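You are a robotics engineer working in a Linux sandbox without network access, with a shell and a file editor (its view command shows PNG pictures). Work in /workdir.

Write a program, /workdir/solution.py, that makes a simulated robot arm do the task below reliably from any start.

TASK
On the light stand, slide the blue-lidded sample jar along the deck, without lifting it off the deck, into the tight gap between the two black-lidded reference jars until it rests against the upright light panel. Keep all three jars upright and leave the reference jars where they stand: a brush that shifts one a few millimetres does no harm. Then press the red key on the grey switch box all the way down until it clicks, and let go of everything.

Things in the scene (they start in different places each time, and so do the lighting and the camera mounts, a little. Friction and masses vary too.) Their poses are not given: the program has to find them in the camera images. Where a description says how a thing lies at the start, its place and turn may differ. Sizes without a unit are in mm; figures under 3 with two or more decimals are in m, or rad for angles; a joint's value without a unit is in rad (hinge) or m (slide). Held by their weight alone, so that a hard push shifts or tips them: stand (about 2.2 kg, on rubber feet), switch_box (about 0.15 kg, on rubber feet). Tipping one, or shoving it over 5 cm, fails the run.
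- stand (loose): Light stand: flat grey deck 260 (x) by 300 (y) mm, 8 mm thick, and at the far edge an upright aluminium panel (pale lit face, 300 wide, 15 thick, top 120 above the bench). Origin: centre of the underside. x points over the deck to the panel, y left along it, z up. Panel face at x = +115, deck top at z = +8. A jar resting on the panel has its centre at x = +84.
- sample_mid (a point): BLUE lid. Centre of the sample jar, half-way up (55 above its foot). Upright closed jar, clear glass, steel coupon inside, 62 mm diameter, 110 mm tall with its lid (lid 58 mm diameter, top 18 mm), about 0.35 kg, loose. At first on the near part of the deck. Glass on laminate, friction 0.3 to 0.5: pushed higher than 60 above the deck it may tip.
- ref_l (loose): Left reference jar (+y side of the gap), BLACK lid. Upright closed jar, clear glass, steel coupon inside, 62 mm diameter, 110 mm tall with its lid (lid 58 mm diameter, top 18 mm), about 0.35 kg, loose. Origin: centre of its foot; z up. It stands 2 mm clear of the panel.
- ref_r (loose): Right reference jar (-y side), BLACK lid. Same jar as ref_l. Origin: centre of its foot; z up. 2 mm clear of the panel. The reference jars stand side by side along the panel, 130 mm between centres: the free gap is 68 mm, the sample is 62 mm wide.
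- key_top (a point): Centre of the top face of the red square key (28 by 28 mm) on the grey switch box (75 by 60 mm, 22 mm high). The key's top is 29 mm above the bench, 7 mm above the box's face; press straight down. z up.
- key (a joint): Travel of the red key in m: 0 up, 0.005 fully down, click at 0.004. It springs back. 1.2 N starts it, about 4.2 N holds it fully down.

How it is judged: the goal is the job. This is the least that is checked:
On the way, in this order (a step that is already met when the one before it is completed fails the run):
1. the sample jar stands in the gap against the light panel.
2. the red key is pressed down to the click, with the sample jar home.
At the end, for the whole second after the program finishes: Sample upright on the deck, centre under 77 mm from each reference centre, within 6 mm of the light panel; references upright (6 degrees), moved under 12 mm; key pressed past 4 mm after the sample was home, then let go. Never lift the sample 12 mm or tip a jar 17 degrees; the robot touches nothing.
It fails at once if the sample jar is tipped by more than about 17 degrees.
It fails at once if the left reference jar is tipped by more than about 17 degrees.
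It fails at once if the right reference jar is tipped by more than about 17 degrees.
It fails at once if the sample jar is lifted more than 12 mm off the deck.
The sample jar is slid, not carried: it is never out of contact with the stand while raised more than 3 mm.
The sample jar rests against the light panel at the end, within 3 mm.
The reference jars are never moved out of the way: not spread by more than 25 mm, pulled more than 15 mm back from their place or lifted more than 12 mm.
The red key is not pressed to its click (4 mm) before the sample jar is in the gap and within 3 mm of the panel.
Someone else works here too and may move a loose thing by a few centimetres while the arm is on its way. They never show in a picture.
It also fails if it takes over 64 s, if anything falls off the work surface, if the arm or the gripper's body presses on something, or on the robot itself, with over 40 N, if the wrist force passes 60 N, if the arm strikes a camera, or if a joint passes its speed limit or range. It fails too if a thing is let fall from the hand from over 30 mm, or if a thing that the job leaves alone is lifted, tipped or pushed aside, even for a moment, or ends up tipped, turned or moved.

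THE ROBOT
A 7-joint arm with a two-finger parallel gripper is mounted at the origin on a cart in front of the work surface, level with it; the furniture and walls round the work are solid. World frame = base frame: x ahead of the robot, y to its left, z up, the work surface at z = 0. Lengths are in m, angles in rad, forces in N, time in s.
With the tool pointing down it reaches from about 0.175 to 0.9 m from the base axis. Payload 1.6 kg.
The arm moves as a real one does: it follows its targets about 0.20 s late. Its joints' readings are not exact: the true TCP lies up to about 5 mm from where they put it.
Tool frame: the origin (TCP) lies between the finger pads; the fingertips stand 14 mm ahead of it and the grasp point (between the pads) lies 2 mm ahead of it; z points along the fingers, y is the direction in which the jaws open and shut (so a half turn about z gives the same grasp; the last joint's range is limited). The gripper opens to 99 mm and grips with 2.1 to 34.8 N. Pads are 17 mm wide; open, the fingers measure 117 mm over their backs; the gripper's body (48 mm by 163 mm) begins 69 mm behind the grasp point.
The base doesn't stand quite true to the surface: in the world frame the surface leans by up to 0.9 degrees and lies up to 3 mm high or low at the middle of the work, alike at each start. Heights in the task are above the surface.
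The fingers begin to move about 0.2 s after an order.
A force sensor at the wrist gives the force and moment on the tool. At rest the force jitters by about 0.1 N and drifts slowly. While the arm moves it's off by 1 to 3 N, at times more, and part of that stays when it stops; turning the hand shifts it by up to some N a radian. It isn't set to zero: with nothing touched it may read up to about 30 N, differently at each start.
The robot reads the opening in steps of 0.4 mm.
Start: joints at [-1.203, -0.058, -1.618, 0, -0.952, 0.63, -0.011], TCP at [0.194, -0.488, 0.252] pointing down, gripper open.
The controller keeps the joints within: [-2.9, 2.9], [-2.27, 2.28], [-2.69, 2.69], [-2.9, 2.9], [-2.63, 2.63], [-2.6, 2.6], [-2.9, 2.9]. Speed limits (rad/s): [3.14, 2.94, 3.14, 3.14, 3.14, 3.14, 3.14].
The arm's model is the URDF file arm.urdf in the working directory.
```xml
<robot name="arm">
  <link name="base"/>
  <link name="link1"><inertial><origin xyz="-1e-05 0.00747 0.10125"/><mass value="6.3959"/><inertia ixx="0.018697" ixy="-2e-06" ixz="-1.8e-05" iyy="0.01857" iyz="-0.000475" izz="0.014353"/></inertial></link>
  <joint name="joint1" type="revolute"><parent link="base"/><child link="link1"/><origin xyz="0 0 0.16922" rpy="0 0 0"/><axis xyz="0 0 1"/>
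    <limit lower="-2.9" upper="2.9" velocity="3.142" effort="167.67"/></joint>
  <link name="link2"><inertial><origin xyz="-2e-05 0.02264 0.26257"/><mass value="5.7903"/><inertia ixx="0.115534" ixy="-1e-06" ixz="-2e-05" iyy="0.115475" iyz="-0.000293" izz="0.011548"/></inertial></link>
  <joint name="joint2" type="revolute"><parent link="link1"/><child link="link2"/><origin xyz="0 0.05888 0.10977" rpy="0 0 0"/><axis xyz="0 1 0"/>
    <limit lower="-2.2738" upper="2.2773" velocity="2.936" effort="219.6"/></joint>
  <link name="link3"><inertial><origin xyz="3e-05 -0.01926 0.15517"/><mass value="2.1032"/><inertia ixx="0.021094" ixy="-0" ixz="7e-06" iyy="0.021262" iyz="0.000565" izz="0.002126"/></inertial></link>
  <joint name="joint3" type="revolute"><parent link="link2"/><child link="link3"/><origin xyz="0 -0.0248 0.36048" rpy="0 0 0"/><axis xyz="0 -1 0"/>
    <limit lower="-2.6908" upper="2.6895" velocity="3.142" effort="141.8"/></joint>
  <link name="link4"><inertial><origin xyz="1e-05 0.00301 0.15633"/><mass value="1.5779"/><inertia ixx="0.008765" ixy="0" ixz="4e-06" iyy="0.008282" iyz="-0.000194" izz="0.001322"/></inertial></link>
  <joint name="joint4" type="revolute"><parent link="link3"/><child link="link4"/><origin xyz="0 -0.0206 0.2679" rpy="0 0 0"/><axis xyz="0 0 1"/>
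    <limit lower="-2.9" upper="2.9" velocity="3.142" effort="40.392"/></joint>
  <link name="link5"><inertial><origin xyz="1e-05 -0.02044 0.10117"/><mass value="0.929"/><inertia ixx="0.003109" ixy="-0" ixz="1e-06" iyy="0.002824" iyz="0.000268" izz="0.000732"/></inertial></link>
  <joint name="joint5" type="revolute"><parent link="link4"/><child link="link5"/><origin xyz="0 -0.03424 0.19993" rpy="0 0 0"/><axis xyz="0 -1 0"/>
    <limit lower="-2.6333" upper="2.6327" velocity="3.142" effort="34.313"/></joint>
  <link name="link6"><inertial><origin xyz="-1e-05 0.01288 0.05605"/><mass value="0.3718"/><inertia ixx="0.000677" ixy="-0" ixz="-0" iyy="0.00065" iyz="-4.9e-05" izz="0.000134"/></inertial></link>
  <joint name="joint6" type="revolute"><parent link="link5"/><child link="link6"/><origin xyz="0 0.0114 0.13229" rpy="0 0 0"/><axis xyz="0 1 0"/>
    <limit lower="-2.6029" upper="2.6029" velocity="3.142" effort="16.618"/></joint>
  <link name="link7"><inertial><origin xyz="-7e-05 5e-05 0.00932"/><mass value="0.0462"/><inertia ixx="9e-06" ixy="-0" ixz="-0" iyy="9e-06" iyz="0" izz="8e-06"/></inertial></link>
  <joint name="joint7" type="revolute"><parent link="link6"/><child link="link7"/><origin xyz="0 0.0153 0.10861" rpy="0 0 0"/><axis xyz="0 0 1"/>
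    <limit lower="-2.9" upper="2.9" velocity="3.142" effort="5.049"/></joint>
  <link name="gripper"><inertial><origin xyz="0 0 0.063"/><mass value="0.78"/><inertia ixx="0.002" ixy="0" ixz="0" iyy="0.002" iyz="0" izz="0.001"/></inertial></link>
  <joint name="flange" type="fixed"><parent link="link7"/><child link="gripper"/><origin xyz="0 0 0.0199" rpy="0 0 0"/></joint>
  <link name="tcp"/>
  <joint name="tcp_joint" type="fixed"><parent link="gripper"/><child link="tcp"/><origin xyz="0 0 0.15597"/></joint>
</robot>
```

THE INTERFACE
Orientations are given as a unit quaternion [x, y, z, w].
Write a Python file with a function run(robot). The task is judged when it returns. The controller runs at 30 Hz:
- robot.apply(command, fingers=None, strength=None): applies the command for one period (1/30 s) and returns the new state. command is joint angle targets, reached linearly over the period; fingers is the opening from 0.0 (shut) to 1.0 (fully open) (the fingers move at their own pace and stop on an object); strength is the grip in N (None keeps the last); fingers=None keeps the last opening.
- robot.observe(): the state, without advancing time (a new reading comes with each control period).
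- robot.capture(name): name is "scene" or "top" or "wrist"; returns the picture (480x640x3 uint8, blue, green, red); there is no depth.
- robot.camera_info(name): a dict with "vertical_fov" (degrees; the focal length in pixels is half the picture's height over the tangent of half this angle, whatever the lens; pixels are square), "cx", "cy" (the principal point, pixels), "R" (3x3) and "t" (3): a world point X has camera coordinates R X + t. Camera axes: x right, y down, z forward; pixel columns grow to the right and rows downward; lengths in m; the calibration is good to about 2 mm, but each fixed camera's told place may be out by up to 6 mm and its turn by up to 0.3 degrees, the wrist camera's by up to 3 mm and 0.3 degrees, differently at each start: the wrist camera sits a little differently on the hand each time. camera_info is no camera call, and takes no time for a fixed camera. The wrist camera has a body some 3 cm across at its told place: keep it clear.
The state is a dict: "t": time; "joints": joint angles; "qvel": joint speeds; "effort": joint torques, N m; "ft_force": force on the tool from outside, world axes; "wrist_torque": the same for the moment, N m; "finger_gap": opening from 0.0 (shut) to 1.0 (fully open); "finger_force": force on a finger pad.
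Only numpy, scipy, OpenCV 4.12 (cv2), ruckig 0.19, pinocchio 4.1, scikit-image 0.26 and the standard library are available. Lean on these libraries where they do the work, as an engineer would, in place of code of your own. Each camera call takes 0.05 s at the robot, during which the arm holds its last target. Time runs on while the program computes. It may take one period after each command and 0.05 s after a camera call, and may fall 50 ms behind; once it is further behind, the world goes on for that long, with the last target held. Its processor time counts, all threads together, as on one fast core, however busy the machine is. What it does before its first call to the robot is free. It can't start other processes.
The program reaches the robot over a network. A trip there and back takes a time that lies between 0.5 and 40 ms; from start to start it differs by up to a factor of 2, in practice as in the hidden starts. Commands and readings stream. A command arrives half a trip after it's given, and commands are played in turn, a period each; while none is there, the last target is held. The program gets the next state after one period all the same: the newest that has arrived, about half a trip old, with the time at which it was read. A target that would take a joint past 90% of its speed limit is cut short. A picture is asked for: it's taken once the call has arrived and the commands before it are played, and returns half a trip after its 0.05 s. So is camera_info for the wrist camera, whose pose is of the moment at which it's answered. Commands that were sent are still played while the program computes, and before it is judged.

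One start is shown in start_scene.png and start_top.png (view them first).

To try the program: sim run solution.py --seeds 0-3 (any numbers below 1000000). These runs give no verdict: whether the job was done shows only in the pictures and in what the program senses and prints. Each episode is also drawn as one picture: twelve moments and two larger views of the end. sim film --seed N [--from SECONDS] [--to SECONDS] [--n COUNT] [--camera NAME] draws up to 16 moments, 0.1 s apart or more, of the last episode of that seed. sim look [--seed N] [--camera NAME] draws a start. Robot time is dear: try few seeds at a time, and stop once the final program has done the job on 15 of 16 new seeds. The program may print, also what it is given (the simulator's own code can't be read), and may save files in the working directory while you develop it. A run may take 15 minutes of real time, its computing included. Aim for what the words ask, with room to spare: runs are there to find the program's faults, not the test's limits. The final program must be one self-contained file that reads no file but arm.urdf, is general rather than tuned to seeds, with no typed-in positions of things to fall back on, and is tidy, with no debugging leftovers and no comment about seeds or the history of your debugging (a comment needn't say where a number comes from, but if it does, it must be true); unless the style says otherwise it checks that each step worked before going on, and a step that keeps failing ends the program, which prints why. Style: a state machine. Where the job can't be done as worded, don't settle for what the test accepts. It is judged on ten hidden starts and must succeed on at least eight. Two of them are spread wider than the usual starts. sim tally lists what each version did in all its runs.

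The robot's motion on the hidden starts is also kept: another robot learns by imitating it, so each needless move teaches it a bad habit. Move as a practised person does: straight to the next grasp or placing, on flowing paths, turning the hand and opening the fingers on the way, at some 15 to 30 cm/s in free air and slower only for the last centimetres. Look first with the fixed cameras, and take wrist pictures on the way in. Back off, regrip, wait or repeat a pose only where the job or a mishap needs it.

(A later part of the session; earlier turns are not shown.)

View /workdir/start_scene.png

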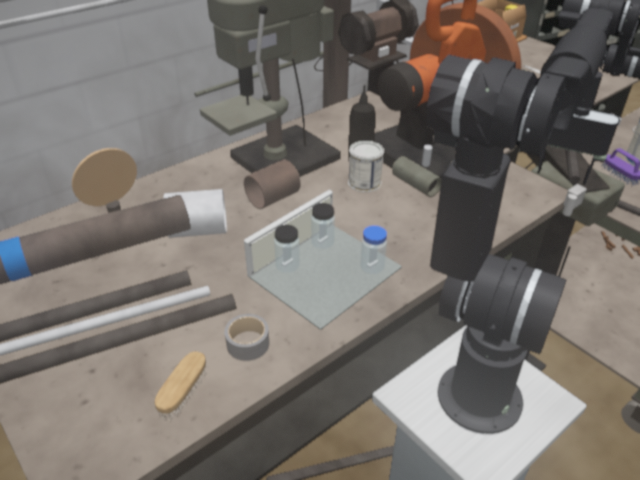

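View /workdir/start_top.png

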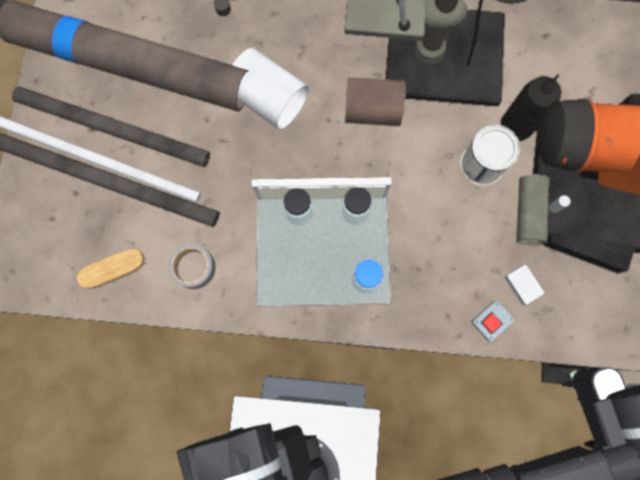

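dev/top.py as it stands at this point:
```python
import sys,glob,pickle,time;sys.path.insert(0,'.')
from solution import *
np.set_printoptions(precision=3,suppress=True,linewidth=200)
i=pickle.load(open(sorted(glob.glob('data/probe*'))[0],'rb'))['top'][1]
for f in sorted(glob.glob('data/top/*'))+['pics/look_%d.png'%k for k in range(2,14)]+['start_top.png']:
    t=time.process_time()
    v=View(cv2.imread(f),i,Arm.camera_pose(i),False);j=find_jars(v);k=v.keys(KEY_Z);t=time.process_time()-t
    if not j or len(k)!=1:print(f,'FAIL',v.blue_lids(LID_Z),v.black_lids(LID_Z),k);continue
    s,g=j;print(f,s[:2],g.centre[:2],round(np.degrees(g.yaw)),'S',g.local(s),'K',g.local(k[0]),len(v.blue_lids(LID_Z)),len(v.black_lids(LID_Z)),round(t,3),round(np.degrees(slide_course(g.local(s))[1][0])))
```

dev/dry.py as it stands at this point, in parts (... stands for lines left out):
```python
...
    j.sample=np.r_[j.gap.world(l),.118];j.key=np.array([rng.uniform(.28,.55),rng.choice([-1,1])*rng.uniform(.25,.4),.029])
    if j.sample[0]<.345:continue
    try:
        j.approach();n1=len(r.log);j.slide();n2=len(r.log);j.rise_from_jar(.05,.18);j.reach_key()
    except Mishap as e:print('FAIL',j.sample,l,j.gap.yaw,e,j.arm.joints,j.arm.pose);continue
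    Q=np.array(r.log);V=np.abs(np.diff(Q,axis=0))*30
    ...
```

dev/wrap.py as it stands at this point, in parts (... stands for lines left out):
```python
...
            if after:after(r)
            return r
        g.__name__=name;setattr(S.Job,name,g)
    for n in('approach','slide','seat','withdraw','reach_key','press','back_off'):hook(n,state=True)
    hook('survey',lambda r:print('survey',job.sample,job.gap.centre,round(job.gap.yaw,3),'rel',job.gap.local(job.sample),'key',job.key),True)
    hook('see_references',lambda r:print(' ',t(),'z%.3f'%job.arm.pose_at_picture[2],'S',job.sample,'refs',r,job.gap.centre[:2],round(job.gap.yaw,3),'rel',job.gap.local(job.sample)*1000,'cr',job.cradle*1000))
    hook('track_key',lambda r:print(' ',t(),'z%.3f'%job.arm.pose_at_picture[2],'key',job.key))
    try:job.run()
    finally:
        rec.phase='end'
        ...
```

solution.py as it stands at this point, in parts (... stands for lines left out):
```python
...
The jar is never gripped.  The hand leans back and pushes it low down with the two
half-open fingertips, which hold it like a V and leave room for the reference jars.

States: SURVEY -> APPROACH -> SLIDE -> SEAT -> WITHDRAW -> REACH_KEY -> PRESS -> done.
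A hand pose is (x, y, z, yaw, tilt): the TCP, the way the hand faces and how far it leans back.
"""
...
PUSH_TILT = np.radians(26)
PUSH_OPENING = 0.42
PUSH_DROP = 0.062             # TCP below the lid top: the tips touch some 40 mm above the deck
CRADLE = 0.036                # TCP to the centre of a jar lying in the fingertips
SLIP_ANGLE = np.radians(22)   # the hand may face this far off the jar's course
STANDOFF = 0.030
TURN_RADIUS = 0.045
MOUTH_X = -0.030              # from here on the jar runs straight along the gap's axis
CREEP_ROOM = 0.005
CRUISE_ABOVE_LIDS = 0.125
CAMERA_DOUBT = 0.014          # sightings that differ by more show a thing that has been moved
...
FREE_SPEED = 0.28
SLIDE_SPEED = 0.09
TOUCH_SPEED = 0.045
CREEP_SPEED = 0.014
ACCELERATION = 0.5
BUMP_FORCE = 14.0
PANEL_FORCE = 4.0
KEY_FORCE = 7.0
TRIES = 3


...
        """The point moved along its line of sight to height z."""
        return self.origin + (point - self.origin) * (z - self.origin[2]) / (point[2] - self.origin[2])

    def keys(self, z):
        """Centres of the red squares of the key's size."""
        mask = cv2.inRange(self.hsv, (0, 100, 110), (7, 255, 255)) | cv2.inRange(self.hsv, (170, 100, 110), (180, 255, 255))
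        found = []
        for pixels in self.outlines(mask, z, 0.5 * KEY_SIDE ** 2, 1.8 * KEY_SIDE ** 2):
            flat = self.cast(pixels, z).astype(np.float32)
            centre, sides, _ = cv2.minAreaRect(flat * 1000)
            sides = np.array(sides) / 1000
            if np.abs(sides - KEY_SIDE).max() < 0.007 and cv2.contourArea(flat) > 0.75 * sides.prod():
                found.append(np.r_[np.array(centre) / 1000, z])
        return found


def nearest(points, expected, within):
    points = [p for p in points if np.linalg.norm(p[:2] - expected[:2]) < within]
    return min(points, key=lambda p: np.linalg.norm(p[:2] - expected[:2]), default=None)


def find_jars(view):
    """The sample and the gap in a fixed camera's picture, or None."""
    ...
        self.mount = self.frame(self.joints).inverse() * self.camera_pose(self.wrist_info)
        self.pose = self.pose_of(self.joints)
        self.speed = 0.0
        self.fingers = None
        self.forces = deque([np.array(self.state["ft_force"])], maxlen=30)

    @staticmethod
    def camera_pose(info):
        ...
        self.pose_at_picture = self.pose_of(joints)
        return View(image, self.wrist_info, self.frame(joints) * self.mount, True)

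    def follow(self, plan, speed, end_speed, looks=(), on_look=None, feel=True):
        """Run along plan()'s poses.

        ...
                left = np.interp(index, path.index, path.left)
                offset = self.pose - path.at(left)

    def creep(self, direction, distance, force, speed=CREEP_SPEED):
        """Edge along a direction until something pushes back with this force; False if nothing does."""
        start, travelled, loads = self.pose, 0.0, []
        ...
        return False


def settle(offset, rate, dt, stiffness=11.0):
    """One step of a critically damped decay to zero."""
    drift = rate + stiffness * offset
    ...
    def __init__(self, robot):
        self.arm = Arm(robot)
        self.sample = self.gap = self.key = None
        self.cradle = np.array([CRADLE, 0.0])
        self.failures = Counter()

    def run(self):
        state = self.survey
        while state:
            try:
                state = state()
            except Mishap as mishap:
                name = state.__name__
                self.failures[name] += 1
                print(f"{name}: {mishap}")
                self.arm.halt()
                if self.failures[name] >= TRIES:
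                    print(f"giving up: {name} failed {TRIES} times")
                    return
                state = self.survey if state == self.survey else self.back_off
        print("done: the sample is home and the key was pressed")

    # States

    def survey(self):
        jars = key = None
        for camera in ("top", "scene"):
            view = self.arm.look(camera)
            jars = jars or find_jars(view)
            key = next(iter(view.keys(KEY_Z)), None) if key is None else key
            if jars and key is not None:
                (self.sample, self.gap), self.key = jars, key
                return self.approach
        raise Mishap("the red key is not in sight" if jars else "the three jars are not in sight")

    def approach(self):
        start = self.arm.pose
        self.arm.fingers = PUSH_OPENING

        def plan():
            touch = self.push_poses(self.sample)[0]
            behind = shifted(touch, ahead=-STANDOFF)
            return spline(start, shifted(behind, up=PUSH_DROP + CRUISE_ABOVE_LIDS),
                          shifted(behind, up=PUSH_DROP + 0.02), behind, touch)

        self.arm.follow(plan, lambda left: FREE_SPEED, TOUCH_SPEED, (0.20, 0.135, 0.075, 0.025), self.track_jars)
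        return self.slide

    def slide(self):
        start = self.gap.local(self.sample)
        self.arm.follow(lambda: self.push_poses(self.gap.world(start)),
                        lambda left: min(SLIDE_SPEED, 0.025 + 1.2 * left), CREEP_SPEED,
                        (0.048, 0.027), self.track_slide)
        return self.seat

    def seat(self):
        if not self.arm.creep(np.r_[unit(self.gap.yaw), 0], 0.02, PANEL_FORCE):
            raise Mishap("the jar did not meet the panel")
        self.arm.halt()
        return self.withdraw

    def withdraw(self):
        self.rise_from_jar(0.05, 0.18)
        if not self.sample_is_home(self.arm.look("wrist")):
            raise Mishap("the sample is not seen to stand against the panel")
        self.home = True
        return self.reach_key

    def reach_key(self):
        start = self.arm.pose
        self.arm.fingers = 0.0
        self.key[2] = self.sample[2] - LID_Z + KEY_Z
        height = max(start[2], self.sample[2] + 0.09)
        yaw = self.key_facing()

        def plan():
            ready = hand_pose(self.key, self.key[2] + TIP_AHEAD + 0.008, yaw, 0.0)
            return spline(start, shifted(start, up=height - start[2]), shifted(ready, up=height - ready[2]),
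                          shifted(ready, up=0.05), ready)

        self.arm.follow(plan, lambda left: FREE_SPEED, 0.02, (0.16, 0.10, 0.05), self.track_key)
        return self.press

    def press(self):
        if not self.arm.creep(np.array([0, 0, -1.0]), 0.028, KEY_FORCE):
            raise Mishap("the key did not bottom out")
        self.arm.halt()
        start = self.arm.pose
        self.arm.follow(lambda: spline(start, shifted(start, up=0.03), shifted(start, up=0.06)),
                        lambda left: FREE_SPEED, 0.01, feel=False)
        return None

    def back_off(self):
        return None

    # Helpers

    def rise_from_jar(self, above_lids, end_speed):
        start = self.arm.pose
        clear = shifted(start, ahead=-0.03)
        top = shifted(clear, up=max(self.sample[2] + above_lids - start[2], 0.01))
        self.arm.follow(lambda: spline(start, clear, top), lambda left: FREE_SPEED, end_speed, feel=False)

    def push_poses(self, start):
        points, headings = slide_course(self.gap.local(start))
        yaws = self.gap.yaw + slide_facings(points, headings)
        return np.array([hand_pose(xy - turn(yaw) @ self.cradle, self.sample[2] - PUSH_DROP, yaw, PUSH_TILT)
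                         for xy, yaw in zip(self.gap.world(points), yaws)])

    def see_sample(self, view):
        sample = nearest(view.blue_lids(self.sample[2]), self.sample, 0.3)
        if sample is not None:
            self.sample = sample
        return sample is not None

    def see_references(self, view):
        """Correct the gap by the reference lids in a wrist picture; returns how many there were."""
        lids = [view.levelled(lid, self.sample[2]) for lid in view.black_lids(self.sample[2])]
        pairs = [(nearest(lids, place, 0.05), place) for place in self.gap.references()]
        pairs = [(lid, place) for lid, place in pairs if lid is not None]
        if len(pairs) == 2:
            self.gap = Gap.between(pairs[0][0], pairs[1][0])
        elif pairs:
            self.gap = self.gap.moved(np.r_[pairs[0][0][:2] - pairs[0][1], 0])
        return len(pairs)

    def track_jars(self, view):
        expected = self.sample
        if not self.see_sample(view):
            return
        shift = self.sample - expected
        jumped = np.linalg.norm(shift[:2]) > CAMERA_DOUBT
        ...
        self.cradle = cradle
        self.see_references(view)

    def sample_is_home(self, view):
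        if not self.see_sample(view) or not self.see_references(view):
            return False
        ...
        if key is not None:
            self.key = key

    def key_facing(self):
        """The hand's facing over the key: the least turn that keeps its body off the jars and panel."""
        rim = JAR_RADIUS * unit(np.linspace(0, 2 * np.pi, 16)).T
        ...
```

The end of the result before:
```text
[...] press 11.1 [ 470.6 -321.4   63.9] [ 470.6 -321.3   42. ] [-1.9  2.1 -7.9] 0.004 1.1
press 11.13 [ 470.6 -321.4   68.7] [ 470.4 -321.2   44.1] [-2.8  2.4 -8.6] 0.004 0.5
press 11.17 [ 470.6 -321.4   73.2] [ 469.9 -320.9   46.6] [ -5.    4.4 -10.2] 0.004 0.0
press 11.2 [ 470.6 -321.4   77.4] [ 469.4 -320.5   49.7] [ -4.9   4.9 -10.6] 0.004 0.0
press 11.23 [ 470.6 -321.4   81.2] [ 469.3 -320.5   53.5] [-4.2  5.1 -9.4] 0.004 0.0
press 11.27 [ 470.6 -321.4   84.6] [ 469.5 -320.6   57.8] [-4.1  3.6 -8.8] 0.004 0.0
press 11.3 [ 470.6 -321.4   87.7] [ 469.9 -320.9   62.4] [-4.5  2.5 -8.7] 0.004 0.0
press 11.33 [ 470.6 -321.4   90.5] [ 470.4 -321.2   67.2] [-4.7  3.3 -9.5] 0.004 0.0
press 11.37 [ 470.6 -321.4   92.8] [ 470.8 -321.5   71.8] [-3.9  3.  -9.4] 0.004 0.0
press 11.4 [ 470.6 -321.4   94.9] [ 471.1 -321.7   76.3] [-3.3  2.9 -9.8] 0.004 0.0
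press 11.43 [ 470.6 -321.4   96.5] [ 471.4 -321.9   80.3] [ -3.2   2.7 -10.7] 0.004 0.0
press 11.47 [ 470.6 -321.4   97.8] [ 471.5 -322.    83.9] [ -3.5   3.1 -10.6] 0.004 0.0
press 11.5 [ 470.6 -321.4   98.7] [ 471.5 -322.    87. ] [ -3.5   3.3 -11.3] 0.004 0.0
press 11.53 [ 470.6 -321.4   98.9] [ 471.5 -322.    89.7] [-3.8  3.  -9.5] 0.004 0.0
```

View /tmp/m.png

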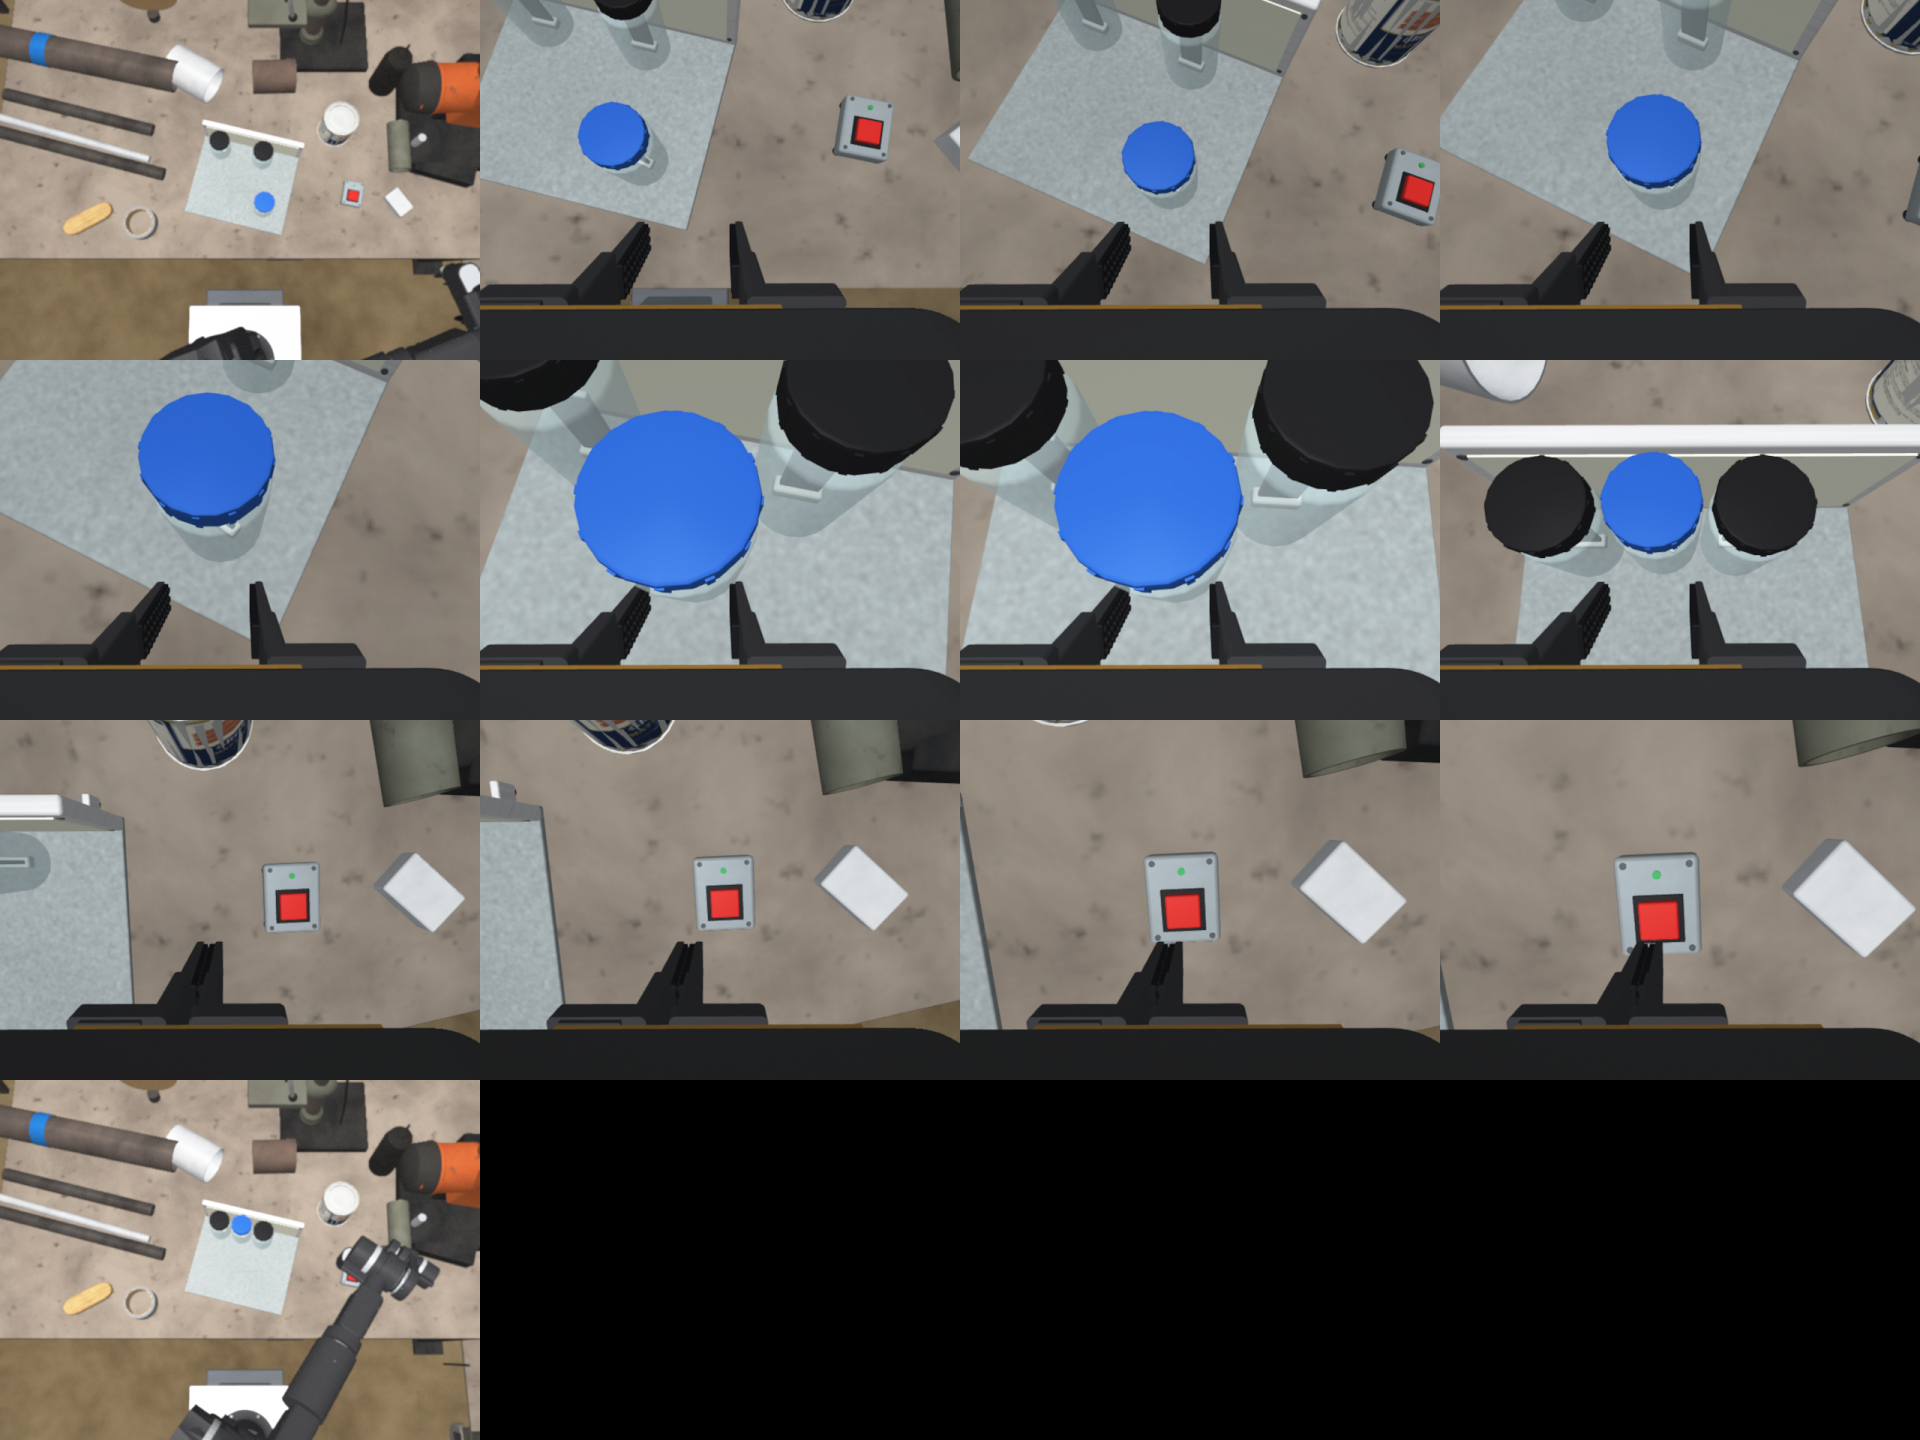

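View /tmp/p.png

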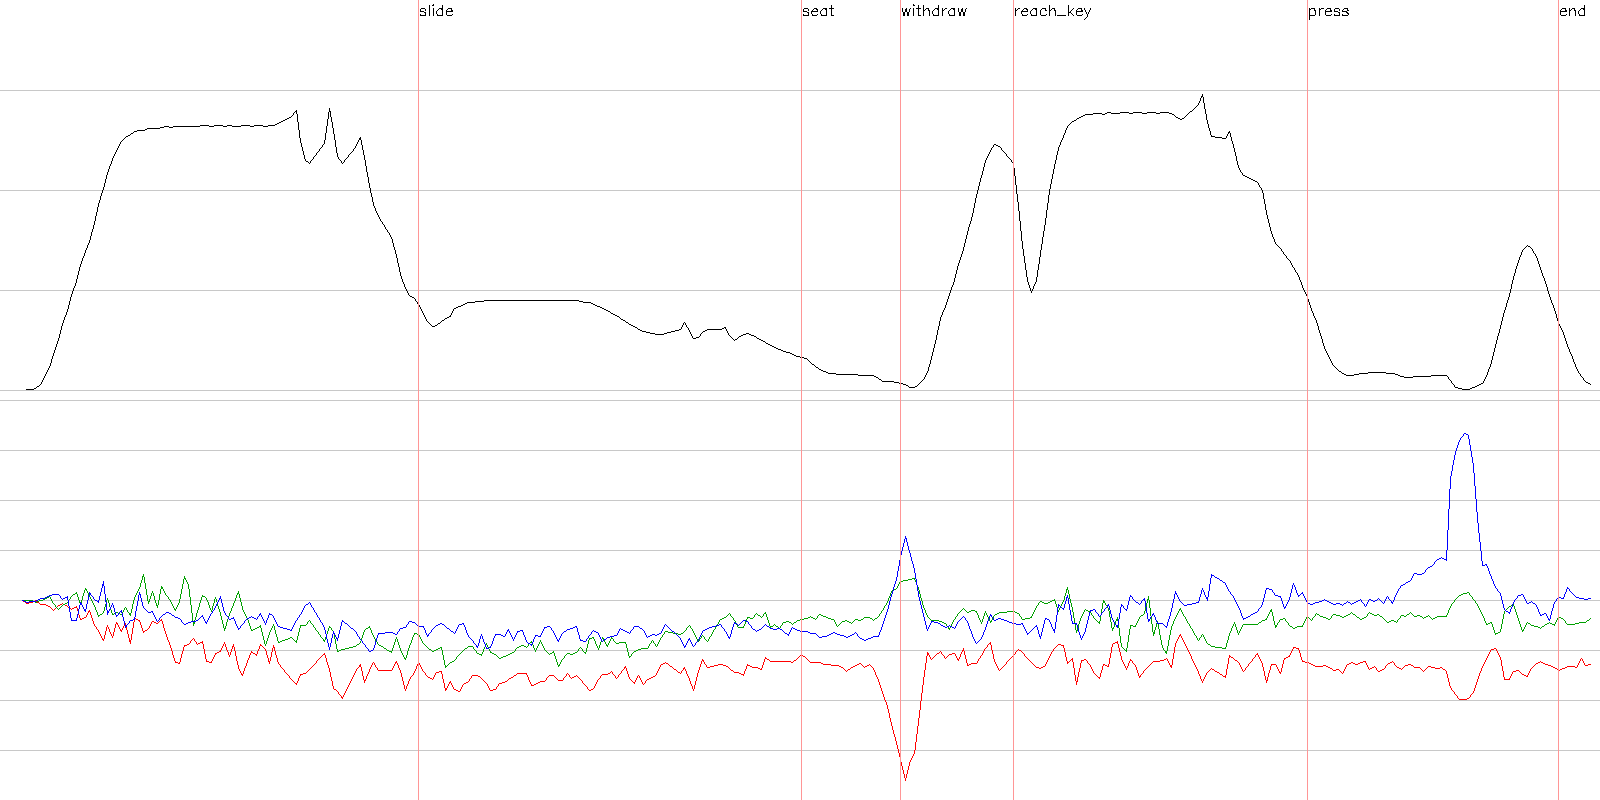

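```bash
cd /workdir; python3 - <<'E'
s=open('solution.py').read()
def rep(a,b):
    global s
    assert s.count(a)==1,a
    s=s.replace(a,b)
def between(a,b,new):
    global s
    i=s.index(a);j=s.index(b,i);s=s[:i]+new+s[j:]
rep('CRADLE = 0.036','CRADLE = 0.034')
rep('STANDOFF = 0.030','STANDOFF = 0.042              # room left behind the jar as the fingers come down past its lid')
rep('CREEP_SPEED = 0.014','PANEL_SPEED = 0.011\nKEY_SPEED = 0.014')
rep('PANEL_FORCE = 4.0','PANEL_FORCE = 2.5')
rep('KEY_FORCE = 7.0','KEY_FORCE = 7.0\nPAD_TOUCH = 0.2')
rep('CREEP_ROOM = 0.005','CREEP_ROOM = 0.004            # the last stretch before the panel is felt out')
rep('PRESS -> done.','PRESS -> RELEASE.\nA mishap leads to BACK_OFF, which picks the job up again or, after repeated failures, ends it.')
between('    def keys(self','def nearest','''    def keys(self, z):
        """Centres of the red squares of the key's size."""
        found = []
        for saturation in (110, 75):
            mask = (cv2.inRange(self.hsv, (0, saturation, 100), (6, 255, 255))
                    | cv2.inRange(self.hsv, (170, saturation, 100), (180, 255, 255)))
            for pixels in self.outlines(mask, z, 0.5 * KEY_SIDE ** 2, 1.8 * KEY_SIDE ** 2):
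                outline = (1000 * self.cast(pixels, z)).astype(np.float32)
                centre, sides, _ = cv2.minAreaRect(outline)
                filled = cv2.contourArea(outline) > 0.75 * np.prod(sides)
                if filled and np.abs(np.array(sides) / 1000 - KEY_SIDE).max() < 0.007:
                    found.append(np.r_[np.array(centre) / 1000, z])
            if found:
                break
        return found


''')
between('    def creep(self','def settle','''    def creep(self, direction, speed, distance, force):
        """Edge along a direction until something pushes back with this force, and halt there.

        Returns how far the fingers went after first touching anything, or None if nothing stopped them.
        """
        start, travelled, loads, touched = self.pose, 0.0, [], None
        while travelled < distance:
            travelled += speed * PERIOD
            self.command(start + np.r_[travelled * direction, 0, 0])
            loads.append(-self.forces[-1] @ direction)
            position = self.measured_pose()[:3] @ direction
            if touched is None and self.state["finger_force"] > PAD_TOUCH:
                touched = position
            if len(loads) > 6 and np.mean(loads[-2:]) - np.median(loads[:6]) > force:
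                self.halt()
                return 0.0 if touched is None else position - touched
        return None


''')
rep('''        self.fingers = None
''','''        self.fingers = None
        self.pose_at_picture = None
''')
between('        self.cradle = np.array','    # States','''        self.cradle = np.array([CRADLE, 0.0])
        self.home = self.key_seen = False
        self.failures = Counter()

    def run(self):
        state = self.survey
        while state:
            try:
                state = state()
            except Mishap as mishap:
                print(f"{state.__name__}: {mishap}")
                self.failures[state.__name__] += 1
                if state not in (self.survey, self.back_off):
                    state = self.back_off
                elif self.out_of_tries():
                    return

    def out_of_tries(self):
        name, count = self.failures.most_common(1)[0]
        if count >= TRIES:
            print(f"giving up: {name} failed {count} times")
        return count >= TRIES

''')
between('    def survey','    def push_poses','''    def survey(self):
        """Find the jars and the key with the fixed cameras."""
        jars, keys = None, []
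        for camera in ("top", "scene"):
            view = self.arm.look(camera)
            jars, keys = jars or find_jars(view), keys or view.keys(KEY_Z)
            if jars and keys:
                self.sample, self.gap = jars
                self.key = nearest(keys, self.sample, np.inf)
                return self.approach
        raise Mishap("the red key is not in sight" if jars else "the three jars are not in sight")

    def approach(self):
        """Swoop down behind the sample and up to it, correcting by wrist pictures."""
        start = self.arm.pose
        self.arm.fingers = PUSH_OPENING
        self.cradle = np.array([CRADLE, 0.0])

        def plan():
            touch = self.push_poses(self.sample)[0]
            return spline(start, shifted(touch, -STANDOFF, PUSH_DROP + CRUISE_ABOVE_LIDS),
                          shifted(touch, -STANDOFF, PUSH_DROP + 0.02), shifted(touch, -0.85 * STANDOFF), touch)

        self.arm.follow(plan, TOUCH_SPEED, looks=(0.21, 0.145, 0.085, 0.03), on_look=self.track_jars)
        return self.slide

    def slide(self):
        """Push the sample round into the gap, lining it up by wrist pictures at the mouth."""
        start = self.gap.local(self.sample)
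        self.arm.follow(lambda: self.push_poses(self.gap.world(start)), PANEL_SPEED,
                        speed=lambda left: min(SLIDE_SPEED, 0.02 + 1.3 * left),
                        looks=(0.04, 0.022), on_look=self.track_slide)
        return self.seat

    def seat(self):
        """Push on until the panel is felt."""
        if self.arm.creep(np.r_[unit(self.gap.yaw), 0], PANEL_SPEED, 0.02, PANEL_FORCE) is None:
            raise Mishap("the sample did not meet the panel")
        return self.withdraw

    def withdraw(self):
        """Leave the jars, and see on the way up that the sample is home."""
        path = self.way_up(back=0.03, height=self.sample[2] + 0.06)
        self.arm.follow(lambda: path, FREE_SPEED, looks=(0.025,), on_look=self.check_home, feel=False)
        if not self.home:
            raise Mishap("the sample is not seen to stand against the panel")
        return self.reach_key

    def reach_key(self):
        """Cross over to the key and come down on it with the fingers shut."""
        start = self.arm.pose
        self.arm.fingers = 0.0
        self.key[2] = self.sample[2] - LID_Z + KEY_Z
        self.key_seen = False
        height = max(start[2], self.sample[2] + 0.10)
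        yaw = self.key_facing()

        def plan():
            ready = hand_pose(self.key, self.key[2] + TIP_AHEAD + 0.010, yaw, 0.0)
            return spline(start, shifted(start, up=height - start[2]), shifted(ready, up=height - ready[2]),
                          shifted(ready, up=0.05), ready)

        self.arm.follow(plan, KEY_SPEED, looks=(0.16, 0.095, 0.05, 0.025), on_look=self.track_key)
        if not self.key_seen:
            raise Mishap("the key is not under the hand")
        return self.press

    def press(self):
        """Press until the key bottoms out; it must have given way by its full travel."""
        stroke = self.arm.creep(np.array([0, 0, -1.0]), KEY_SPEED, 0.03, KEY_FORCE)
        if stroke is None:
            raise Mishap("nothing was felt under the fingers")
        if stroke < 0.75 * KEY_TRAVEL:
            raise Mishap(f"what is under the fingers gave way by only {1000 * stroke:.1f} mm")
        return self.release

    def release(self):
        """Lift the fingers clear of the key."""
        path = self.way_up(back=0.0, height=self.arm.pose[2] + 0.05)
        self.arm.follow(lambda: path, KEY_SPEED, feel=False)
        print("done: the sample is home and the key was pressed")
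        return None

    def back_off(self):
        """After a mishap: get clear, look again, and take up whichever part is still to do."""
        self.arm.halt()
        path = self.way_up(back=0.0 if self.home else 0.03, height=self.sample[2] + 0.09)
        self.arm.follow(lambda: path, KEY_SPEED, feel=False)
        if self.out_of_tries():
            return None
        view = self.arm.look("wrist")
        if self.home:
            self.track_key(view)
        else:
            self.track_jars(view)
            self.check_home(view)
        return self.reach_key if self.home else self.approach

    # Helpers

    def way_up(self, back, height):
        start = self.arm.pose
        rise = max(height - start[2], 0.01)
        return spline(start, shifted(start, -back, 0.02 * rise), shifted(start, -back, rise))

''')
between('    def sample_is_home','    def key_facing','''    def check_home(self, view):
        if self.see_sample(view) and self.see_references(view):
            x, y = self.gap.local(self.sample)
            self.home = x > HOME_X - 0.003 and abs(y) < 0.008

    def track_key(self, view):
        key = nearest(view.keys(self.key[2]), self.key, 0.15)
        if key is not None:
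            self.key_seen = True
            if np.linalg.norm(key - self.key) > 0.002:
                self.key = key

''')
rep('def follow(self, plan, speed, end_speed, looks=(), on_look=None, feel=True)','def follow(self, plan, end_speed, speed=lambda left: FREE_SPEED, looks=(), on_look=None, feel=True)')
open('solution.py','w').write(s)
E
sed -i 's/j.rise_from_jar(.05,.18);j.reach_key()/j.check_home=lambda v:0;j.home=True;j.withdraw();j.track_key=lambda v:setattr(j,"key_seen",True);j.reach_key()/' dev/dry.py
sed -i "s/'press','back_off')/'press','release','back_off')/; s/^    try:job.run()/    cr=S.Arm.creep\n    def creep(*a):\n        r=cr(*a);print('  creep',r,job.arm.pose[:3]);return r\n    S.Arm.creep=creep\n    try:job.run()/" dev/wrap.py
python3 dev/dry.py; python3 dev/top.py | grep -c FAIL; sim run dev/wrap.py --seeds 2-9
```

```text
t_app t_slide t_all vmax vsm q3 q2 q7 slip clear yaw
[[ 2.17  1.1   5.63  1.37  0.99  2.09  0.24  0.44  0.55 65.03  0.  ]
 [ 2.4   1.67  6.93  1.67  1.07  2.27  0.39  0.72  9.82 65.03  0.67]
 [ 2.82  2.43  7.75  1.88  1.3   2.38  0.54  1.33 26.42 65.03 24.71]
 [ 3.44  3.2   9.11  2.4   1.56  2.46  0.69  2.02 28.06 65.03 65.31]
 [ 4.37  3.73 10.97  2.71  1.77  2.62  1.07  2.43 29.67 65.03 86.42]]
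0
seed 2: ran (12.8 s, 0.06 s of it while the program computed)
  peaks (forces smoothed over 0.04 s; joint_speed as a share of its limit): {'wrist_N': 17.47, 'joint_speed': 0.33}
  printed:
    0.02 == survey
    survey [0.468  0.0298 0.118 ] [ 0.605  -0.0093  0.118 ] -0.208 rel [-0.1421  0.0101] key [0.4296 0.3211 0.029 ]
    0.02 == approach
      2.47 z0.224 S [0.4648 0.0365 0.1135] refs 2 [ 0.6029 -0.0034] -0.208 rel [-143.3625   10.5447] cr [34.  0.]
      2.71 z0.207 S [0.4626 0.0324 0.1129] refs 2 [ 0.6002 -0.0075] -0.212 rel [-142.9038   10.0363] cr [34.  0.]
      2.95 z0.154 S [0.4617 0.0311 0.1147] refs 0 [ 0.5993 -0.0088] -0.212 rel [-142.9038   10.0363] cr [34.  0.]
      3.26 z0.086 S [0.462  0.0309 0.1164] refs 0 [ 0.5996 -0.009 ] -0.212 rel [-142.9038   10.0363] cr [34.  0.]
    3.49 == slide
      4.77 z0.054 S [0.5465 0.005  0.1165] refs 1 [ 0.5992 -0.0072] -0.212 rel [-54.1484   0.8368] cr [34.178  -0.1736]
      5.08 z0.054 S [ 0.5667 -0.0008  0.1162] refs 1 [ 0.5993 -0.007 ] -0.212 rel [-33.2468  -0.7585] cr [34.1604 -0.2227]
    5.64 == seat
      creep 0.009111412625932291 [ 0.5686 -0.0003  0.0538]
    6.38 == withdraw
      7.16 z0.116 S [ 0.6014 -0.0075  0.1184] refs 2 [ 0.5996 -0.0067] -0.217 rel [ 1.9517 -0.3821] cr [34.1604 -0.2227]
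    7.19 == reach_key
      8.47 z0.211 key [0.4189 0.326  0.0294]
      8.76 z0.178 key [0.4198 0.3226 0.0294]
      9.0 z0.131 key [0.4198 0.3226 0.0294]
      9.18 z0.099 key [0.4198 0.3226 0.0294]
    9.38 == press
      creep 0.004940873635946058 [0.4199 0.3228 0.0424]
    10.44 == release
    done: the sample is home and the key was pressed
    data/run_213843774.pkl
seed 3: ran (12.4 s, 0.05 s of it while the program computed)
  peaks (forces smoothed over 0.04 s; joint_speed as a share of its limit): {'wrist_N': 16.74, 'joint_speed': 0.3}
  printed:
    0.01 == survey
    survey [ 0.5083 -0.0781  0.118 ] [ 0.6476 -0.0669  0.118 ] 0.043 rel [-0.1397 -0.0052] key [ 0.4778 -0.3571  0.029 ]
    0.01 == approach
      2.13 z0.226 S [ 0.5101 -0.0692  0.1171] refs 1 [ 0.6509 -0.0586] 0.043 rel [-141.1623   -4.598 ] cr [34.  0.]
      2.37 z0.207 S [ 0.5091 -0.0699  0.1159] refs 2 [ 0.6489 -0.0596] 0.029 rel [-140.0424   -6.1801] cr [34.  0.]
      2.6 z0.155 S [ 0.5089 -0.0703  0.1174] refs 0 [ 0.6487 -0.06  ] 0.029 rel [-140.0424   -6.1801] cr [34.  0.]
      2.91 z0.085 S [ 0.5098 -0.0708  0.1174] refs 0 [ 0.6496 -0.0605] 0.029 rel [-140.0424   -6.1801] cr [34.  0.]
    3.11 == slide
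      4.34 z0.055 S [ 0.5954 -0.0624  0.1181] refs 1 [ 0.6484 -0.0596] 0.029 rel [-52.9971  -1.2589] cr [35.3903 -0.0425]
      4.67 z0.055 S [ 0.6179 -0.0608  0.1178] refs 2 [ 0.6487 -0.0591] 0.029 rel [-30.8034  -0.7778] cr [35.3539 -0.0637]
    5.24 == seat
      creep 0.008347424836647743 [ 0.6157 -0.0599  0.0554]
    5.94 == withdraw
      6.71 z0.116 S [ 0.6507 -0.0586  0.1168] refs 2 [ 0.6486 -0.0587] 0.034 rel [ 2.1197 -0.0374] cr [35.3539 -0.0637]
    6.74 == reach_key
      7.95 z0.211 key [ 0.4774 -0.3515  0.0278]
      8.22 z0.176 key [ 0.4797 -0.3491  0.0278]
      8.42 z0.131 key [ 0.4797 -0.3491  0.0278]
      8.58 z0.101 key [ 0.4797 -0.3491  0.0278]
    8.82 == press
      creep 0.005031793162496495 [ 0.4797 -0.3492  0.0386]
    10.05 == release
    done: the sample is home and the key was pressed
    data/run_213840975.pkl
seed 4: ran (12.92 s, 0.05 s of it while the program computed)
  peaks (forces smoothed over 0.04 s; joint_speed as a share of its limit): {'wrist_N': 19.98, 'joint_speed': 0.41}
  printed:
    0.01 == survey
    survey [0.5378 0.0079 0.118 ] [ 0.6264 -0.0888  0.118 ] -0.213 rel [-0.1071  0.0758] key [0.4041 0.2198 0.029 ]
    0.01 == approach
      2.6 z0.223 S [0.546  0.0072 0.1131] refs 2 [ 0.6359 -0.0903] -0.211 rel [-108.3245   76.5006] cr [34.  0.]
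      2.84 z0.204 S [0.5447 0.0059 0.1131] refs 1 [ 0.6345 -0.0906] -0.211 rel [-108.0737   75.514 ] cr [34.  0.]
      3.08 z0.151 S [0.5447 0.0061 0.1145] refs 1 [ 0.6346 -0.0904] -0.211 rel [-108.0827   75.5189] cr [34.  0.]
      3.35 z0.087 S [0.5449 0.0058 0.1156] refs 0 [ 0.6347 -0.0907] -0.211 rel [-108.0827   75.5189] cr [34.  0.]
    3.58 == slide
      5.22 z0.054 S [ 0.5932 -0.0783  0.115 ] refs 1 [ 0.6354 -0.0894] -0.211 rel [-43.5401   2.0141] cr [37.4468  0.5317]
      5.56 z0.053 S [ 0.6072 -0.0848  0.115 ] refs 1 [ 0.636  -0.0892] -0.211 rel [-29.0736  -1.7354] cr [37.3348  0.3146]
    6.12 == seat
      creep 0.0084095425965387 [ 0.6018 -0.0823  0.0526]
    6.83 == withdraw
      7.59 z0.113 S [ 0.6381 -0.0894  0.1139] refs 2 [ 0.6361 -0.0888] -0.212 rel [ 2.1478 -0.1633] cr [37.3348  0.3146]
    7.62 == reach_key
      8.93 z0.205 key [0.4055 0.2235 0.0249]
      9.17 z0.177 key [0.4072 0.2202 0.0249]
      9.38 z0.129 key [0.4072 0.2202 0.0249]
      9.54 z0.098 key [0.4072 0.2202 0.0249]
    9.78 == press
      creep 0.005190418934859747 [0.4077 0.2206 0.042 ]
    10.57 == release
    done: the sample is home and the key was pressed
    data/run_213841090.pkl
seed 5: ran (12.67 s, 0.07 s of it while the program computed)
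  peaks (forces smoothed over 0.04 s; joint_speed as a share of its limit): {'wrist_N': 19.38, 'joint_speed': 0.3}
  printed:
    0.02 == survey
    survey [0.5078 0.0298 0.118 ] [ 0.6365 -0.0165  0.118 ] -0.11 rel [-0.1329  0.0319] key [ 0.3861 -0.2093  0.029 ]
    0.02 == approach
      2.52 z0.223 S [0.5123 0.032  0.1163] refs 2 [ 0.6411 -0.0153] -0.117 rel [-133.4556   31.8551] cr [34.  0.]
      2.77 z0.202 S [0.512  0.0326 0.1142] refs 2 [ 0.6412 -0.0141] -0.116 rel [-133.7476   31.4134] cr [34.  0.]
      2.98 z0.156 S [0.5115 0.0316 0.1167] refs 0 [ 0.6407 -0.0151] -0.116 rel [-133.7476   31.4134] cr [34.  0.]
      3.29 z0.088 S [0.5113 0.0313 0.1181] refs 0 [ 0.6405 -0.0154] -0.116 rel [-133.7476   31.4134] cr [34.  0.]
    3.52 == slide
      4.78 z0.056 S [ 0.5931 -0.0045  0.1172] refs 1 [ 0.6409 -0.0143] -0.116 rel [-48.6562   4.1612] cr [38.4067 -0.4955]
      5.15 z0.056 S [ 0.6124 -0.0113  0.1168] refs 1 [ 0.6407 -0.0139] -0.116 rel [-28.4055  -0.6814] cr [38.3571 -0.6609]
    5.72 == seat
      creep 0.008798302487957987 [ 0.6055 -0.0092  0.0546]
    6.45 == withdraw
      7.22 z0.115 S [ 0.6431 -0.0142  0.1164] refs 2 [ 0.641  -0.0134] -0.116 rel [ 2.2206 -0.5106] cr [38.3571 -0.6609]
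    7.26 == reach_key
      8.38 z0.209 key [ 0.3886 -0.2099  0.0274]
      8.62 z0.177 key [ 0.3912 -0.2083  0.0274]
      8.82 z0.130 key [ 0.3912 -0.2083  0.0274]
      9.01 z0.097 key [ 0.3912 -0.2083  0.0274]
    9.24 == press
      creep 0.004947060783254048 [ 0.3913 -0.2083  0.0404]
    10.31 == release
    done: the sample is home and the key was pressed
    data/run_213840888.pkl
seed 6: ran (13.51 s)
  peaks (forces smoothed over 0.04 s; joint_speed as a share of its limit): {'wrist_N': 18.57, 'joint_speed': 0.41}
  printed:
    0.01 == survey
    survey [0.4225 0.1041 0.118 ] [0.5658 0.0603 0.118 ] -0.059 rel [-0.1456  0.0353] key [ 0.403  -0.3114  0.029 ]
    0.01 == approach
      2.58 z0.222 S [0.4243 0.1104 0.119 ] refs 2 [0.5673 0.0659] -0.074 rel [-145.8741   33.6606] cr [34.  0.]
      2.82 z0.204 S [0.4228 0.1066 0.1188] refs 2 [0.5661 0.0621] -0.066 rel [-145.9453   34.9554] cr [34.  0.]
      3.05 z0.153 S [0.4226 0.1064 0.12  ] refs 0 [0.566  0.0619] -0.066 rel [-145.9453   34.9554] cr [34.  0.]
      3.32 z0.092 S [0.4229 0.1061 0.1211] refs 0 [0.5662 0.0617] -0.066 rel [-145.9453   34.9554] cr [34.  0.]
    3.55 == slide
      4.92 z0.059 S [0.5132 0.0704 0.1204] refs 1 [0.5662 0.0631] -0.066 rel [-53.2907   3.7955] cr [34.7258 -0.5853]
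      5.25 z0.058 S [0.5345 0.0644 0.1201] refs 1 [0.5665 0.063 ] -0.066 rel [-32.0756  -0.7024] cr [34.6986 -0.7426]
    5.82 == seat
      creep 0.008717992610296266 [0.535  0.0657 0.0577]
    6.58 == withdraw
      7.36 z0.121 S [0.5691 0.063  0.1214] refs 2 [0.5669 0.0635] -0.068 rel [ 2.1867 -0.3105] cr [34.6986 -0.7426]
    7.39 == reach_key
      8.86 z0.213 key [ 0.4048 -0.3085  0.0324]
      9.09 z0.186 key [ 0.4048 -0.3085  0.0324]
      9.29 z0.141 key [ 0.4048 -0.3085  0.0324]
      9.46 z0.107 key [ 0.4048 -0.3085  0.0324]
    9.69 == press
      creep 0.005148658133425799 [ 0.4048 -0.3085  0.0397]
    11.16 == release
    done: the sample is home and the key was pressed
    data/run_213853423.pkl
seed 7: ran (12.46 s, 0.05 s of it while the program computed)
  peaks (forces smoothed over 0.04 s; joint_speed as a share of its limit): {'wrist_N': 19.13, 'joint_speed': 0.31}
  printed:
    0.02 == survey
    survey [0.578  0.0389 0.118 ] [0.6423 0.0324 0.118 ] -0.135 rel [-0.0646 -0.0022] key [ 0.4185 -0.261   0.029 ]
    0.02 == approach
      2.66 z0.223 S [0.5808 0.044  0.116 ] refs 2 [0.6457 0.0368] -0.141 rel [-65.2666  -2.0698] cr [34.  0.]
      2.91 z0.203 S [0.5806 0.0443 0.1137] refs 2 [0.6456 0.0376] -0.14 rel [-65.3551  -2.4002] cr [34.  0.]
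      3.12 z0.154 S [0.5805 0.0433 0.115 ] refs 2 [0.6454 0.0368] -0.142 rel [-65.149   -2.7404] cr [34.  0.]
      3.43 z0.087 S [0.5802 0.0429 0.1177] refs 0 [0.6451 0.0364] -0.142 rel [-65.149   -2.7404] cr [34.  0.]
    3.7 == slide
      4.12 z0.056 S [0.593  0.0445 0.1179] refs 1 [0.6455 0.0366] -0.142 rel [-53.119    0.3471] cr [35.5347  1.2658]
      4.42 z0.056 S [0.6139 0.0423 0.1176] refs 1 [0.6451 0.0367] -0.142 rel [-31.6558   1.1806] cr [35.5086  1.2967]
    4.99 == seat
      creep 0.009091805329973335 [0.6126 0.0399 0.0551]
    5.76 == withdraw
      6.54 z0.118 S [0.6472 0.0363 0.119 ] refs 2 [0.6451 0.037 ] -0.14 rel [ 2.2096 -0.4322] cr [35.5086  1.2967]
    6.58 == reach_key
      7.89 z0.212 key [ 0.4185 -0.261   0.03  ]
      8.17 z0.180 key [ 0.421  -0.2566  0.03  ]
      8.38 z0.131 key [ 0.421  -0.2566  0.03  ]
      8.59 z0.098 key [ 0.421  -0.2566  0.03  ]
    8.79 == press
      creep 0.005221244811646458 [ 0.4211 -0.2566  0.0398]
    10.09 == release
    done: the sample is home and the key was pressed
    data/run_213853280.pkl
seed 8: ran (12.35 s, 0.05 s of it while the program computed)
  peaks (forces smoothed over 0.04 s; joint_speed as a share of its limit): {'wrist_N': 19.32, 'joint_speed': 0.3}
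  printed:
    0.02 == survey
    survey [ 0.4772 -0.0478  0.118 ] [0.5912 0.016  0.118 ] 0.139 rel [-0.1218 -0.0473] key [0.4196 0.2765 0.029 ]
    0.02 == approach
      2.16 z0.226 S [ 0.4797 -0.0373  0.1149] refs 0 [0.5937 0.0264] 0.139 rel [-121.8311  -47.2885] cr [34.  0.]
      2.43 z0.205 S [ 0.4772 -0.0411  0.1152] refs 2 [0.5931 0.0218] 0.127 rel [-122.8894  -47.6799] cr [34.  0.]
      2.68 z0.150 S [ 0.4772 -0.0406  0.1162] refs 1 [0.5921 0.022 ] 0.127 rel [-121.9097  -47.4906] cr [34.  0.]
      2.97 z0.088 S [ 0.4776 -0.0405  0.1177] refs 0 [0.5925 0.022 ] 0.127 rel [-121.9097  -47.4906] cr [34.  0.]
    3.2 == slide
      4.45 z0.056 S [0.5431 0.0115 0.1181] refs 1 [0.5915 0.0233] 0.127 rel [-49.4274  -5.6037] cr [34.8871  0.7936]
      4.77 z0.056 S [0.5593 0.0195 0.1179] refs 2 [0.5915 0.0238] 0.129 rel [-32.4674  -0.1536] cr [34.8657  0.9405]
    5.33 == seat
      creep 0.009241384943696862 [0.5595 0.0188 0.0555]
    6.07 == withdraw
      6.85 z0.116 S [0.5936 0.0243 0.118 ] refs 2 [0.5914 0.0242] 0.134 rel [ 2.2833 -0.1685] cr [34.8657  0.9405]
    6.88 == reach_key
      8.0 z0.212 key [0.4166 0.2857 0.029 ]
      8.28 z0.178 key [0.4166 0.2857 0.029 ]
      8.49 z0.135 key [0.4166 0.2857 0.029 ]
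      8.68 z0.102 key [0.4166 0.2857 0.029 ]
    8.91 == press
      creep 0.005317656212938032 [0.4168 0.2858 0.0422]
    9.97 == release
    done: the sample is home and the key was pressed
    data/run_213854685.pkl
seed 9: ran (13.07 s, 0.06 s of it while the program computed)
  peaks (forces smoothed over 0.04 s; joint_speed as a share of its limit): {'wrist_N': 19.94, 'joint_speed': 0.27}
  printed:
    0.02 == survey
    survey [0.5322 0.0569 0.118 ] [0.664  0.0489 0.118 ] 0.13 rel [-0.1296  0.025 ] key [0.3527 0.3539 0.029 ]
    0.02 == approach
      2.6 z0.223 S [0.5302 0.0631 0.1144] refs 1 [0.6634 0.0568] 0.13 rel [-131.2685   23.5492] cr [34.  0.]
      2.85 z0.204 S [0.5284 0.06   0.1132] refs 2 [0.662  0.0522] 0.132 rel [-131.4668   25.2302] cr [34.  0.]
      3.1 z0.149 S [0.5267 0.0573 0.1147] refs 0 [0.6604 0.0496] 0.132 rel [-131.4668   25.2302] cr [34.  0.]
      3.42 z0.083 S [0.5272 0.057  0.1172] refs 0 [0.6608 0.0493] 0.132 rel [-131.4668   25.2302] cr [34.  0.]
    3.68 == slide
      4.86 z0.055 S [0.6069 0.0474 0.1182] refs 1 [0.6589 0.0498] 0.132 rel [-51.8541   4.4827] cr [35.3465 -1.1179]
      5.23 z0.056 S [0.6297 0.0456 0.118 ] refs 1 [0.6589 0.05  ] 0.132 rel [-29.5736  -0.5536] cr [35.2161 -1.2028]
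    5.8 == seat
      creep 0.008497999538801149 [0.6265 0.047  0.0556]
    6.53 == withdraw
      7.31 z0.116 S [0.6614 0.0505 0.1183] refs 2 [0.6589 0.0505] 0.132 rel [ 2.4562 -0.3106] cr [35.2161 -1.2028]
    7.34 == reach_key
      8.82 z0.210 key [0.3428 0.3553 0.0293]
      9.09 z0.180 key [0.3435 0.3533 0.0293]
      9.33 z0.130 key [0.3435 0.3533 0.0293]
      9.47 z0.103 key [0.3435 0.3533 0.0293]
    9.71 == press
      creep 0.005374559269532481 [0.3437 0.3535 0.0435]
    10.71 == release
    done: the sample is home and the key was pressed
    data/run_213857488.pkl
seed 2 drawn, picture: /workdir/pics/film_13_2.png
seed 3 drawn, picture: /workdir/pics/film_13_3.png
seed 4 drawn, picture: /workdir/pics/film_13_4.png
seed 5 drawn, picture: /workdir/pics/film_13_5.png
seed 6 drawn, picture: /workdir/pics/film_13_6.png
seed 7 drawn, picture: /workdir/pics/film_13_7.png
seed 8 drawn, picture: /workdir/pics/film_13_8.png
seed 9 drawn, picture: /workdir/pics/film_13_9.png
8 run
```

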